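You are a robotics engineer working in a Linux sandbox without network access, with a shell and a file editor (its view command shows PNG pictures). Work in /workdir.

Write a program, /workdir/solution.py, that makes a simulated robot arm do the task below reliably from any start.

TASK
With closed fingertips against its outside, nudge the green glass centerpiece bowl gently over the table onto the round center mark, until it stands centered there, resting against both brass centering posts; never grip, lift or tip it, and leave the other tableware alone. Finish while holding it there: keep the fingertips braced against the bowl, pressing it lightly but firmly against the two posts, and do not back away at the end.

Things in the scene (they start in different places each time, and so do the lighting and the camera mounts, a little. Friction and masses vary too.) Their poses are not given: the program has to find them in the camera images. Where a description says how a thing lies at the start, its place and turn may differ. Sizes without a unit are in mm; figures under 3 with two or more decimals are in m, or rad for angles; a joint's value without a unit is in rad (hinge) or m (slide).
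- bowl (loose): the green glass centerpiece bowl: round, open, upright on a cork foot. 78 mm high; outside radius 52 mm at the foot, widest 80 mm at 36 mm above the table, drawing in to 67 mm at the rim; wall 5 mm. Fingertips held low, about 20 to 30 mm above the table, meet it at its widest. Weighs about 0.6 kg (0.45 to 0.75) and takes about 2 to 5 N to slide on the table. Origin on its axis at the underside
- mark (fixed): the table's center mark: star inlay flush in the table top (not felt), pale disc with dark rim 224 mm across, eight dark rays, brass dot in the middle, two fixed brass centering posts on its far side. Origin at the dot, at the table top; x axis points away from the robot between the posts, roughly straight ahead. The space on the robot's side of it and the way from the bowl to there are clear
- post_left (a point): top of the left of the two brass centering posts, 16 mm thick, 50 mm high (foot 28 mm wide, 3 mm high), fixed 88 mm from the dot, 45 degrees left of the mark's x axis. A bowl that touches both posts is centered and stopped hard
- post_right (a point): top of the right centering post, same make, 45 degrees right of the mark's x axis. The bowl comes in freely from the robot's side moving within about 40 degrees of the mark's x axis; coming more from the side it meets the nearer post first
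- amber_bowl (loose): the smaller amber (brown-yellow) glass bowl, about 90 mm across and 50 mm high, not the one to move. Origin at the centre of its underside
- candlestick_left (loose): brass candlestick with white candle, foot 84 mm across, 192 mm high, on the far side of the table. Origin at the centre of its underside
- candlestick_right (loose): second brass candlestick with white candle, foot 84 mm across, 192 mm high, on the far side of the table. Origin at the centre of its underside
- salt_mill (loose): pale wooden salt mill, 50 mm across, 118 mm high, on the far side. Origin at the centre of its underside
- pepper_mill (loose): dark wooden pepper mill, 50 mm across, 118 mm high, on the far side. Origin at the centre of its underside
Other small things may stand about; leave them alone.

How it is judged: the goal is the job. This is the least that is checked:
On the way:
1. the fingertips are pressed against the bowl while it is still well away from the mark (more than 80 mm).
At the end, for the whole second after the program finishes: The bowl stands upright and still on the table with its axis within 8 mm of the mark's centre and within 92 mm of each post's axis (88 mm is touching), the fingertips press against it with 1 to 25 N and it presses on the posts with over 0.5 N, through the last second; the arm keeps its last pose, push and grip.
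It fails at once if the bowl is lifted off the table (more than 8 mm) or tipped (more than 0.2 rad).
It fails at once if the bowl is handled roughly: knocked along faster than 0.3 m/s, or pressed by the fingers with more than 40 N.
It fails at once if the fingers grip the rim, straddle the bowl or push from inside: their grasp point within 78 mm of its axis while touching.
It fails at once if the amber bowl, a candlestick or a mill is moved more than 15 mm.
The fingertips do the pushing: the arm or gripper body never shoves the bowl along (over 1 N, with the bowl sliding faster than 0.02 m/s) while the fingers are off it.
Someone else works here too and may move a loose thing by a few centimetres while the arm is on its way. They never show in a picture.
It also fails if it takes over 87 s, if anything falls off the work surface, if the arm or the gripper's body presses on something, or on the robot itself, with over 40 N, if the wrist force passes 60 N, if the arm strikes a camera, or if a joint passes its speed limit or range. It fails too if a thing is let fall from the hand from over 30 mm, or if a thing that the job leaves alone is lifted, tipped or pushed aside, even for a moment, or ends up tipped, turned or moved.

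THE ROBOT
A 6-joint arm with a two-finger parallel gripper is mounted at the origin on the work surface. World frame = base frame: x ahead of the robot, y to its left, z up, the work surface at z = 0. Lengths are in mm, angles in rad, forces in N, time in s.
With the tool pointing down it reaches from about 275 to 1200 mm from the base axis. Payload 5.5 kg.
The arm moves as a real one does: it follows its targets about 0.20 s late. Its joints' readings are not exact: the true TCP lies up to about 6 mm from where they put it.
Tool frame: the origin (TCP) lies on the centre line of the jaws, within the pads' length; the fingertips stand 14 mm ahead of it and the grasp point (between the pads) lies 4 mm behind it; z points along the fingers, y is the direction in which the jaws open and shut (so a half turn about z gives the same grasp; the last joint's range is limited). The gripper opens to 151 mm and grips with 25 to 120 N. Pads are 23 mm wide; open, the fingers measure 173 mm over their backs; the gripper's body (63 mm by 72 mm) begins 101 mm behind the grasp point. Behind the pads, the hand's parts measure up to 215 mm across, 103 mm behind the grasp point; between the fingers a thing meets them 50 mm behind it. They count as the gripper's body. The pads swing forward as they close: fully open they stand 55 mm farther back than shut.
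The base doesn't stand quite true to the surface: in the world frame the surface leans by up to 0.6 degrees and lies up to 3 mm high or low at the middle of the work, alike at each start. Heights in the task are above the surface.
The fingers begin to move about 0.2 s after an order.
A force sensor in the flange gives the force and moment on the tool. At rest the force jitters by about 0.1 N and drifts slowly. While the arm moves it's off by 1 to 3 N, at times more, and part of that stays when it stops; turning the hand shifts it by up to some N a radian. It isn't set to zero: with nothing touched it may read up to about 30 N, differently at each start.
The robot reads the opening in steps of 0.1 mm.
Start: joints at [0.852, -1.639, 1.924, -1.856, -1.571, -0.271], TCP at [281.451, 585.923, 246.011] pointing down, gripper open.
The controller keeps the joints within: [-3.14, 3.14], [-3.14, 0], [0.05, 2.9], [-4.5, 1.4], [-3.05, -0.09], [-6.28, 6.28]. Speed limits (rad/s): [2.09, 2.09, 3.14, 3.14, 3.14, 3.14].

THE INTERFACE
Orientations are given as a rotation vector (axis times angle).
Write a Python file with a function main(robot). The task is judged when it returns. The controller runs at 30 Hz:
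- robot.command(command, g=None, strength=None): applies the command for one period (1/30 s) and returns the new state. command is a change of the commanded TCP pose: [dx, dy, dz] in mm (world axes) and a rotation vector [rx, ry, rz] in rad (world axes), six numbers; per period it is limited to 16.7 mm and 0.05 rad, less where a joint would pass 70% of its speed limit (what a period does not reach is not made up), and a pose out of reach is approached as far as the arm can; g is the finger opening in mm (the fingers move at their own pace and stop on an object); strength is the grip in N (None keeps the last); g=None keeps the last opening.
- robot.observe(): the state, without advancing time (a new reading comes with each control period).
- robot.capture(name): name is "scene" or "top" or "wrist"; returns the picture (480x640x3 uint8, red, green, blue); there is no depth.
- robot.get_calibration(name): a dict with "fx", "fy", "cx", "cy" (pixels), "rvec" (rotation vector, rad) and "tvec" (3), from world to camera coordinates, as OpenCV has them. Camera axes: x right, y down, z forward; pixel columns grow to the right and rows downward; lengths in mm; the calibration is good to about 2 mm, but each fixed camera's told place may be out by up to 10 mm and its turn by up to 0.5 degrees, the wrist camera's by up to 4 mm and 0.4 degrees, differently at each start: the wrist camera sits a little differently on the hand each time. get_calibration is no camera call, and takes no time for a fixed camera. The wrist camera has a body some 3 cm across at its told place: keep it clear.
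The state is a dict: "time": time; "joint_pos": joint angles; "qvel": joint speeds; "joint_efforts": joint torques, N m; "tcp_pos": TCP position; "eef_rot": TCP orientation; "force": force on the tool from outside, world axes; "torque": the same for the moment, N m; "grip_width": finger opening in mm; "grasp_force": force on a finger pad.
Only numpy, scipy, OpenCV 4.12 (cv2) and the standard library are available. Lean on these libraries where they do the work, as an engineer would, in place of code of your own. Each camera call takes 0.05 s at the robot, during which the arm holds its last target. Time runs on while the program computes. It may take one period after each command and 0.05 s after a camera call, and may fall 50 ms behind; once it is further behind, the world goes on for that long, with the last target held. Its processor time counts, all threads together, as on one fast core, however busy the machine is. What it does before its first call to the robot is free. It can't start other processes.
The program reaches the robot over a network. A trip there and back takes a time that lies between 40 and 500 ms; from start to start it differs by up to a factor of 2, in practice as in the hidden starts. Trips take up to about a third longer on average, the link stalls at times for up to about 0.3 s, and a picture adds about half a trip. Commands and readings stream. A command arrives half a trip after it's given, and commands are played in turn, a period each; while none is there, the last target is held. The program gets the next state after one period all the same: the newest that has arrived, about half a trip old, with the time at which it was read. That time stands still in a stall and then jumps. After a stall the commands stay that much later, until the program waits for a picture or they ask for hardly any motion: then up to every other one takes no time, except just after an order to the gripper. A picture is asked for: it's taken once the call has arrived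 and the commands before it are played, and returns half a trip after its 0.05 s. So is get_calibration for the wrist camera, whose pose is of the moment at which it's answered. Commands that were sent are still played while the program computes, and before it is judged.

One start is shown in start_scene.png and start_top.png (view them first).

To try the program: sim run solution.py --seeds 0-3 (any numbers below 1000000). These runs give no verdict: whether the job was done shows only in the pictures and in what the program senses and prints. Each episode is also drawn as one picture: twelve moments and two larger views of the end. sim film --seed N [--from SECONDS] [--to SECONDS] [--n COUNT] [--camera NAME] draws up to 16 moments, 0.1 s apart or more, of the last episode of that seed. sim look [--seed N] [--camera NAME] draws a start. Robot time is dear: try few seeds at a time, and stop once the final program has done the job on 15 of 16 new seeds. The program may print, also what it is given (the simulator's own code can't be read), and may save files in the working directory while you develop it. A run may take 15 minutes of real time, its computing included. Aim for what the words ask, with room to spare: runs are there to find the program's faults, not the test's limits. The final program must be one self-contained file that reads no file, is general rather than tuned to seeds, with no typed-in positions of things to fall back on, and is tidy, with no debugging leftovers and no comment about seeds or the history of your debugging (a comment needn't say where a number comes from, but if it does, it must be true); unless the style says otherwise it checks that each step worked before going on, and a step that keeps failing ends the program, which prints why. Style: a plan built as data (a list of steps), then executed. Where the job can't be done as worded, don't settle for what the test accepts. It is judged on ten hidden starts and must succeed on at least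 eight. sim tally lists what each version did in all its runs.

View /workdir/start_scene.png

View /workdir/start_top.png

```bash
cd /workdir; ls -la; sim --help; sim run --help; sim look --help; sim film --help; nproc; python3 -c "import cv2,scipy;print(cv2.__version__,scipy.__version__)"
```

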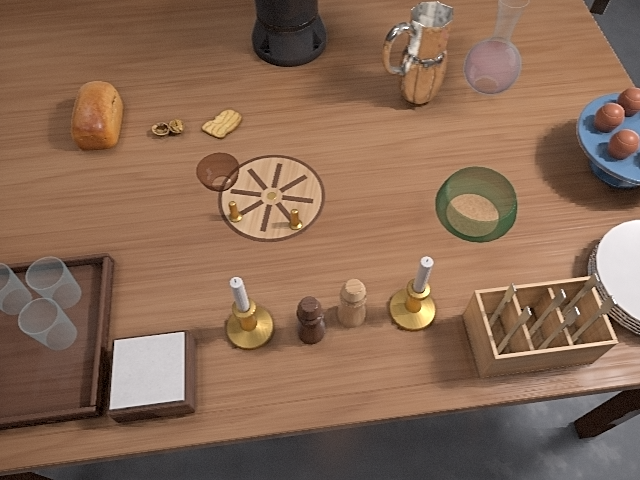

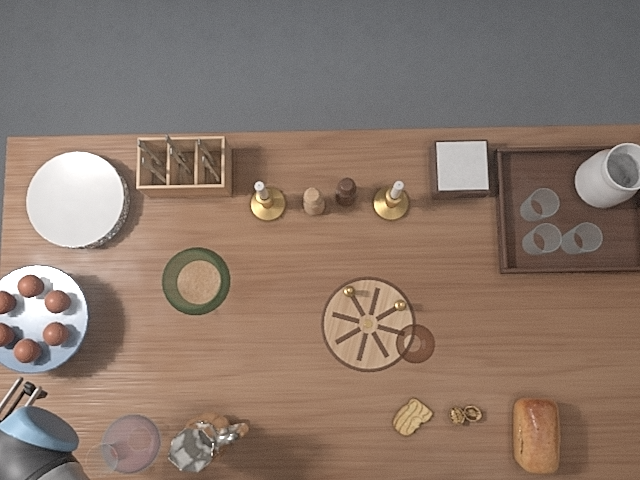

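```text
total 872
drwxr-xr-x  3 agent agent   4096 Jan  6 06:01 .
drwxr-xr-x 23 root  root    4096 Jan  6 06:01 ..
drwxr-xr-x  2 agent agent   4096 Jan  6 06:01 pics
-rw-r--r--  1 agent agent 432944 Jan  1  1970 start_scene.png
-rw-r--r--  1 agent agent 445420 Jan  1  1970 start_top.png
usage: sim [-h] {run,look,film,tally} ...

positional arguments:
  {run,look,film,tally}

options:
  -h, --help            show this help message and exit
usage: sim run [-h] [--seeds SEEDS] [--film] program

positional arguments:
  program

options:
  -h, --help     show this help message and exit
  --seeds SEEDS
  --film
usage: sim look [-h] [--seed SEED] [--camera CAMERA]

options:
  -h, --help       show this help message and exit
  --seed SEED
  --camera CAMERA
usage: sim film [-h] [--seed SEED] [--from START] [--to STOP] [--n N]
                [--camera CAMERA]

options:
  -h, --help       show this help message and exit
  --seed SEED
  --from START
  --to STOP
  --n N
  --camera CAMERA
4
4.12.0 1.16.1
```

```bash
cd /workdir; mkdir -p d; cat > cap.py <<'E'
import numpy as np, cv2, pickle, os, time
def main(robot):
    n=len([f for f in os.listdir('d') if f.endswith('.pkl')])
    s=robot.observe(); print(s)
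    out={'s':s}
    for c in ['scene','top','wrist']:
        im=robot.capture(c); k=robot.get_calibration(c); out[c]=(im,k); print(c,k,robot.observe()['time'])
    tag=str(int(abs(out['top'][1]['tvec'][0]*1000)))
    pickle.dump(out,open('d/s_%s.pkl'%tag,'wb')); print(tag)
E
sim run cap.py --seeds 0-7; ls d pics
```

```text
seed 0: ran (2.05 s)
  peaks (forces smoothed over 0.04 s; joint_speed as a share of its limit): {'wrist_N': 0.08, 'joint_speed': 0.0}
  printed:
    {'time': 0.0, 'joint_pos': array([ 0.85199871, -1.6387006 ,  1.9242024 , -1.8562994 , -1.5707994 ,
           -0.27100338]), 'qvel': array([ 5.49173238e-04, -3.63710465e-04, -9.65209049e-04, -5.48436532e-04,
           -5.88305748e-04,  5.20262238e-05]), 'joint_efforts': array([ 2.31299840e-01, -4.02724291e+01, -4.71340098e+01, -4.53647133e+00,
            1.52138655e-02,  1.26500503e-02]), 'tcp_pos': array([281.4506176 , 585.92189744, 246.00957149]), 'eef_rot': array([2.65922036e+00, 1.67276277e+00, 3.29377824e-06]), 'force': array([  9.61990796,  18.61765882, -31.1927552 ]), 'torque': array([ 0.43869009, -0.55893215, -0.19766663]), 'grasp_force': 0.0, 'grip_width': 150.768}
    scene {'fx': 549.124791072216, 'fy': 549.124791072216, 'cx': 322.89169333679934, 'cy': 237.5444010919345, 'rvec': array([ 2.01876897,  1.81211162, -0.47768098]), 'tvec': array([ -73.9320859 , -504.35361282, 1405.71619504])} 0.1583
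    top {'fx': 598.352691757864, 'fy': 598.352691757864, 'cx': 321.97885803500384, 'cy': 251.8178343651266, 'rvec': array([ 2.14121625, -2.16237891,  0.15623183]), 'tvec': array([  -3.16268645,  638.3856421 , 1325.45389657])} 0.375
    wrist {'fx': 383.02053614201816, 'fy': 383.02053614201816, 'cx': 320.9292838618276, 'cy': 236.13560349997377, 'rvec': array([-2.76774389,  0.63150192,  0.09678706]), 'tvec': array([  7.91978344, 557.24966432, 656.63106141])} 0.7
    3162
seed 1: ran (1.84 s)
  peaks (forces smoothed over 0.04 s; joint_speed as a share of its limit): {'wrist_N': 0.08, 'joint_speed': 0.0}
  printed:
    {'time': 0.0, 'joint_pos': array([ 0.85200034, -1.6386991 ,  1.92420012, -1.85630103, -1.57079894,
           -0.27099906]), 'qvel': array([-3.01829430e-04,  2.36187064e-04, -7.83704851e-04, -8.74808547e-05,
            1.77976904e-03,  1.12579616e-03]), 'joint_efforts': array([ 2.38199750e-01, -4.03141528e+01, -4.71182618e+01, -4.53174607e+00,
            5.03742730e-02,  2.95529435e-02]), 'tcp_pos': array([281.45082346, 585.92395612, 246.01035026]), 'eef_rot': array([2.65922356e+00, 1.67275980e+00, 6.70755187e-06]), 'force': array([  2.80789495, -17.65735564,  -8.04100765]), 'torque': array([-0.18496504,  0.08004782, -0.2312719 ]), 'grasp_force': 0.0, 'grip_width': 150.768}
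    scene {'fx': 549.124791072216, 'fy': 549.124791072216, 'cx': 322.89169333679934, 'cy': 237.5444010919345, 'rvec': array([ 2.04904919,  1.74270293, -0.4742336 ]), 'tvec': array([-116.48746395, -503.44900773, 1379.18923914])} 0.1167
    top {'fx': 598.352691757864, 'fy': 598.352691757864, 'cx': 321.97885803500384, 'cy': 251.8178343651266, 'rvec': array([ 2.12270442, -2.16571351,  0.15635722]), 'tvec': array([  24.07681315,  628.65650216, 1341.30614967])} 0.275
    wrist {'fx': 383.02053614201816, 'fy': 383.02053614201816, 'cx': 320.9292838618276, 'cy': 236.13560349997377, 'rvec': array([-2.76774378,  0.63150207,  0.0967874 ]), 'tvec': array([  7.91579648, 557.24984075, 656.62829271])} 0.5083
    24076
seed 2: ran (2.02 s)
  peaks (forces smoothed over 0.04 s; joint_speed as a share of its limit): {'wrist_N': 0.08, 'joint_speed': 0.0}
  printed:
    {'time': 0.0, 'joint_pos': array([ 0.85200254, -1.63869905,  1.92420117, -1.85629955, -1.57080071,
           -0.27099775]), 'qvel': array([-0.00045529, -0.00053215,  0.00104974,  0.00040775,  0.00118348,
           -0.00085285]), 'joint_efforts': array([ 2.31414144e-01, -4.03421999e+01, -4.71352533e+01, -4.53710564e+00,
            1.81010066e-02, -2.29970766e-02]), 'tcp_pos': array([281.44930161, 585.92326646, 246.00943702]), 'eef_rot': array([2.65922076e+00, 1.67275968e+00, 3.62510325e-06]), 'force': array([ -0.71810954,  -6.80370002, -26.74445496]), 'torque': array([ 0.26940989,  0.34473255, -0.09404172]), 'grasp_force': 0.0, 'grip_width': 150.768}
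    scene {'fx': 549.124791072216, 'fy': 549.124791072216, 'cx': 322.89169333679934, 'cy': 237.5444010919345, 'rvec': array([ 2.01284795,  1.82602025, -0.49987999]), 'tvec': array([ -55.66764646, -523.24873216, 1401.64901796])} 0.225
    top {'fx': 598.352691757864, 'fy': 598.352691757864, 'cx': 321.97885803500384, 'cy': 251.8178343651266, 'rvec': array([ 2.17419457, -2.14040583,  0.18415938]), 'tvec': array([ -16.83794241,  642.97791533, 1349.99780406])} 0.3917
    wrist {'fx': 383.02053614201816, 'fy': 383.02053614201816, 'cx': 320.9292838618276, 'cy': 236.13560349997377, 'rvec': array([-2.76774379,  0.63150208,  0.09678737]), 'tvec': array([  7.90631325, 557.25445906, 656.62896536])} 0.6667
    16837
seed 3: ran (1.93 s)
  peaks (forces smoothed over 0.04 s; joint_speed as a share of its limit): {'wrist_N': 0.08, 'joint_speed': 0.0}
  printed:
    {'time': 0.0, 'joint_pos': array([ 0.85200095, -1.63869934,  1.92419954, -1.85629974, -1.57079674,
           -0.27099992]), 'qvel': array([-0.00065796,  0.00063412,  0.00040184,  0.00065271,  0.0001947 ,
           -0.00056386]), 'joint_efforts': array([ 2.04783298e-01, -4.03893219e+01, -4.71424215e+01, -4.50140865e+00,
            3.31157147e-02, -4.64021143e-03]), 'tcp_pos': array([281.44969729, 585.92454069, 246.01073262]), 'eef_rot': array([-2.65922311e+00, -1.67276225e+00, -5.01299681e-06]), 'force': array([ 8.75984954, -0.07826923,  0.73397944]), 'torque': array([-0.00108862, -0.11546396, -0.05303733]), 'grasp_force': 0.0, 'grip_width': 150.768}
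    scene {'fx': 549.124791072216, 'fy': 549.124791072216, 'cx': 322.89169333679934, 'cy': 237.5444010919345, 'rvec': array([ 2.02788585,  1.80667862, -0.49236953]), 'tvec': array([ -63.3904487 , -524.88678818, 1402.77078301])} 0.1417
    top {'fx': 598.352691757864, 'fy': 598.352691757864, 'cx': 321.97885803500384, 'cy': 251.8178343651266, 'rvec': array([ 2.1858244 , -2.13505711,  0.12663551]), 'tvec': array([  -1.99362921,  617.66086844, 1365.95309767])} 0.3083
    wrist {'fx': 383.02053614201816, 'fy': 383.02053614201816, 'cx': 320.9292838618276, 'cy': 236.13560349997377, 'rvec': array([-2.76774397,  0.63150185,  0.09678711]), 'tvec': array([  7.91555034, 557.25051365, 656.62934226])} 0.5917
    1993
seed 4: ran (2.13 s)
  peaks (forces smoothed over 0.04 s; joint_speed as a share of its limit): {'wrist_N': 0.08, 'joint_speed': 0.0}
  printed:
    {'time': 0.0, 'joint_pos': array([ 0.85200072, -1.63869903,  1.92420071, -1.85629843, -1.5707986 ,
           -0.27100003]), 'qvel': array([-2.00706504e-04,  3.10663330e-04, -8.28674420e-05, -5.85573213e-04,
           -1.30184831e-04,  3.44756901e-04]), 'joint_efforts': array([ 2.25865151e-01, -4.03668875e+01, -4.71425640e+01, -4.52448771e+00,
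           -1.03544857e-02, -1.74889680e-02]), 'tcp_pos': array([281.44963033, 585.92315802, 246.00960209]), 'eef_rot': array([2.65922192e+00, 1.67276128e+00, 1.65582430e-06]), 'force': array([-21.75247422,  -1.78017404,  -6.60230579]), 'torque': array([ 0.02292708,  0.67081772, -0.24657932]), 'grasp_force': 0.0, 'grip_width': 150.768}
    scene {'fx': 549.124791072216, 'fy': 549.124791072216, 'cx': 322.89169333679934, 'cy': 237.5444010919345, 'rvec': array([ 2.01197893,  1.78457506, -0.51412856]), 'tvec': array([ -91.81975061, -477.29709976, 1416.99078982])} 0.1833
    top {'fx': 598.352691757864, 'fy': 598.352691757864, 'cx': 321.97885803500384, 'cy': 251.8178343651266, 'rvec': array([ 2.14938501, -2.1307216 ,  0.15008619]), 'tvec': array([   5.22760534,  633.36787207, 1341.64639716])} 0.4417
    wrist {'fx': 383.02053614201816, 'fy': 383.02053614201816, 'cx': 320.9292838618276, 'cy': 236.13560349997377, 'rvec': array([-2.76774396,  0.63150181,  0.09678703]), 'tvec': array([  7.91697934, 557.24883394, 656.62773409])} 0.7667
    5227
seed 5: ran (2.06 s)
  peaks (forces smoothed over 0.04 s; joint_speed as a share of its limit): {'wrist_N': 0.08, 'joint_speed': 0.0}
  printed:
    {'time': 0.0, 'joint_pos': array([ 0.85200108, -1.63870077,  1.92420029, -1.85630223, -1.57079828,
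           -0.27100208]), 'qvel': array([ 2.68187065e-04,  1.31802183e-03, -3.32794845e-04, -1.13463427e-03,
            8.17084618e-04,  3.26772326e-05]), 'joint_efforts': array([ 2.29012438e-01, -4.04252038e+01, -4.71744337e+01, -4.50982239e+00,
           -1.88943503e-02,  1.47361091e-02]), 'tcp_pos': array([281.45037766, 585.92452906, 246.01142606]), 'eef_rot': array([2.65922160e+00, 1.67276554e+00, 1.04794945e-05]), 'force': array([  4.31365582, -21.91749234,  -4.26625853]), 'torque': array([-1.3185107 , -0.43920296,  0.91688346]), 'grasp_force': 0.0, 'grip_width': 150.768}
    scene {'fx': 549.124791072216, 'fy': 549.124791072216, 'cx': 322.89169333679934, 'cy': 237.5444010919345, 'rvec': array([ 2.01780663,  1.81403488, -0.47632901]), 'tvec': array([ -64.4569276 , -521.62051573, 1396.22338168])} 0.1167
    top {'fx': 598.352691757864, 'fy': 598.352691757864, 'cx': 321.97885803500384, 'cy': 251.8178343651266, 'rvec': array([ 2.14033759, -2.17845316,  0.16845479]), 'tvec': array([   4.90284936,  625.3342321 , 1337.0462003 ])} 0.475
    wrist {'fx': 383.02053614201816, 'fy': 383.02053614201816, 'cx': 320.9292838618276, 'cy': 236.13560349997377, 'rvec': array([-2.76774373,  0.63150225,  0.09678736]), 'tvec': array([  7.90878991, 557.25430276, 656.63033593])} 0.7083
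    4902
seed 6: ran (1.81 s)
  peaks (forces smoothed over 0.04 s; joint_speed as a share of its limit): {'wrist_N': 0.08, 'joint_speed': 0.0}
  printed:
    {'time': 0.0, 'joint_pos': array([ 0.85199856, -1.63870103,  1.92420023, -1.85630044, -1.57080126,
           -0.27099803]), 'qvel': array([-7.31477242e-04,  1.08025698e-03,  3.57825953e-04, -6.82740433e-04,
            4.35571372e-05,  4.36566083e-04]), 'joint_efforts': array([ 2.15971047e-01, -4.03702458e+01, -4.71373585e+01, -4.49466997e+00,
            4.85522797e-02,  1.41505789e-02]), 'tcp_pos': array([281.45226979, 585.92255777, 246.01141867]), 'eef_rot': array([2.65922433e+00, 1.67275507e+00, 9.61480965e-06]), 'force': array([-9.77132343, 24.73476659,  2.76402762]), 'torque': array([0.63939498, 0.24041795, 0.06613302]), 'grasp_force': 0.0, 'grip_width': 150.768}
    scene {'fx': 549.124791072216, 'fy': 549.124791072216, 'cx': 322.89169333679934, 'cy': 237.5444010919345, 'rvec': array([ 2.04538667,  1.77933559, -0.47370811]), 'tvec': array([-101.67587941, -508.35004202, 1399.25190702])} 0.1167
    top {'fx': 598.352691757864, 'fy': 598.352691757864, 'cx': 321.97885803500384, 'cy': 251.8178343651266, 'rvec': array([ 2.17554096, -2.14352827,  0.14722522]), 'tvec': array([ -23.29421258,  638.9527692 , 1344.53766387])} 0.275
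    wrist {'fx': 383.02053614201816, 'fy': 383.02053614201816, 'cx': 320.9292838618276, 'cy': 236.13560349997377, 'rvec': array([-2.76774388,  0.631502  ,  0.09678716]), 'tvec': array([  7.9160967 , 557.24964266, 656.62833051])} 0.475
    23294
seed 7: ran (2.01 s)
  peaks (forces smoothed over 0.04 s; joint_speed as a share of its limit): {'wrist_N': 0.08, 'joint_speed': 0.0}
  printed:
    {'time': 0.0, 'joint_pos': array([ 0.85199916, -1.63869898,  1.92419988, -1.85630286, -1.57079858,
           -0.27100155]), 'qvel': array([-5.56937310e-04,  6.57396853e-05,  3.32187849e-04,  7.45637860e-05,
            1.45822522e-03, -6.59319601e-04]), 'joint_efforts': array([ 2.25038954e-01, -4.03343720e+01, -4.71631482e+01, -4.46432565e+00,
           -6.27943182e-03, -4.43266172e-02]), 'tcp_pos': array([281.45197024, 585.92435053, 246.01065378]), 'eef_rot': array([2.65922322e+00, 1.67276202e+00, 9.47961752e-06]), 'force': array([  5.19034776, -17.37921976,   1.93967403]), 'torque': array([-0.36932992, -0.11459524, -0.01089144]), 'grasp_force': 0.0, 'grip_width': 150.768}
    scene {'fx': 549.124791072216, 'fy': 549.124791072216, 'cx': 322.89169333679934, 'cy': 237.5444010919345, 'rvec': array([ 2.05899485,  1.76533241, -0.4913576 ]), 'tvec': array([ -86.53748882, -509.99376585, 1369.68247537])} 0.1667
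    top {'fx': 598.352691757864, 'fy': 598.352691757864, 'cx': 321.97885803500384, 'cy': 251.8178343651266, 'rvec': array([ 2.17035099, -2.10394283,  0.15669506]), 'tvec': array([  -5.59453749,  632.28093819, 1322.61855119])} 0.35
    wrist {'fx': 383.02053614201816, 'fy': 383.02053614201816, 'cx': 320.9292838618276, 'cy': 236.13560349997377, 'rvec': array([-2.76774392,  0.63150179,  0.09678708]), 'tvec': array([  7.91443996, 557.24732298, 656.6238121 ])} 0.6583
    5594
8 run
d:
s_16837.pkl
s_1993.pkl
s_23294.pkl
s_24076.pkl
s_3162.pkl
s_4902.pkl
s_5227.pkl
s_5594.pkl

pics:
```

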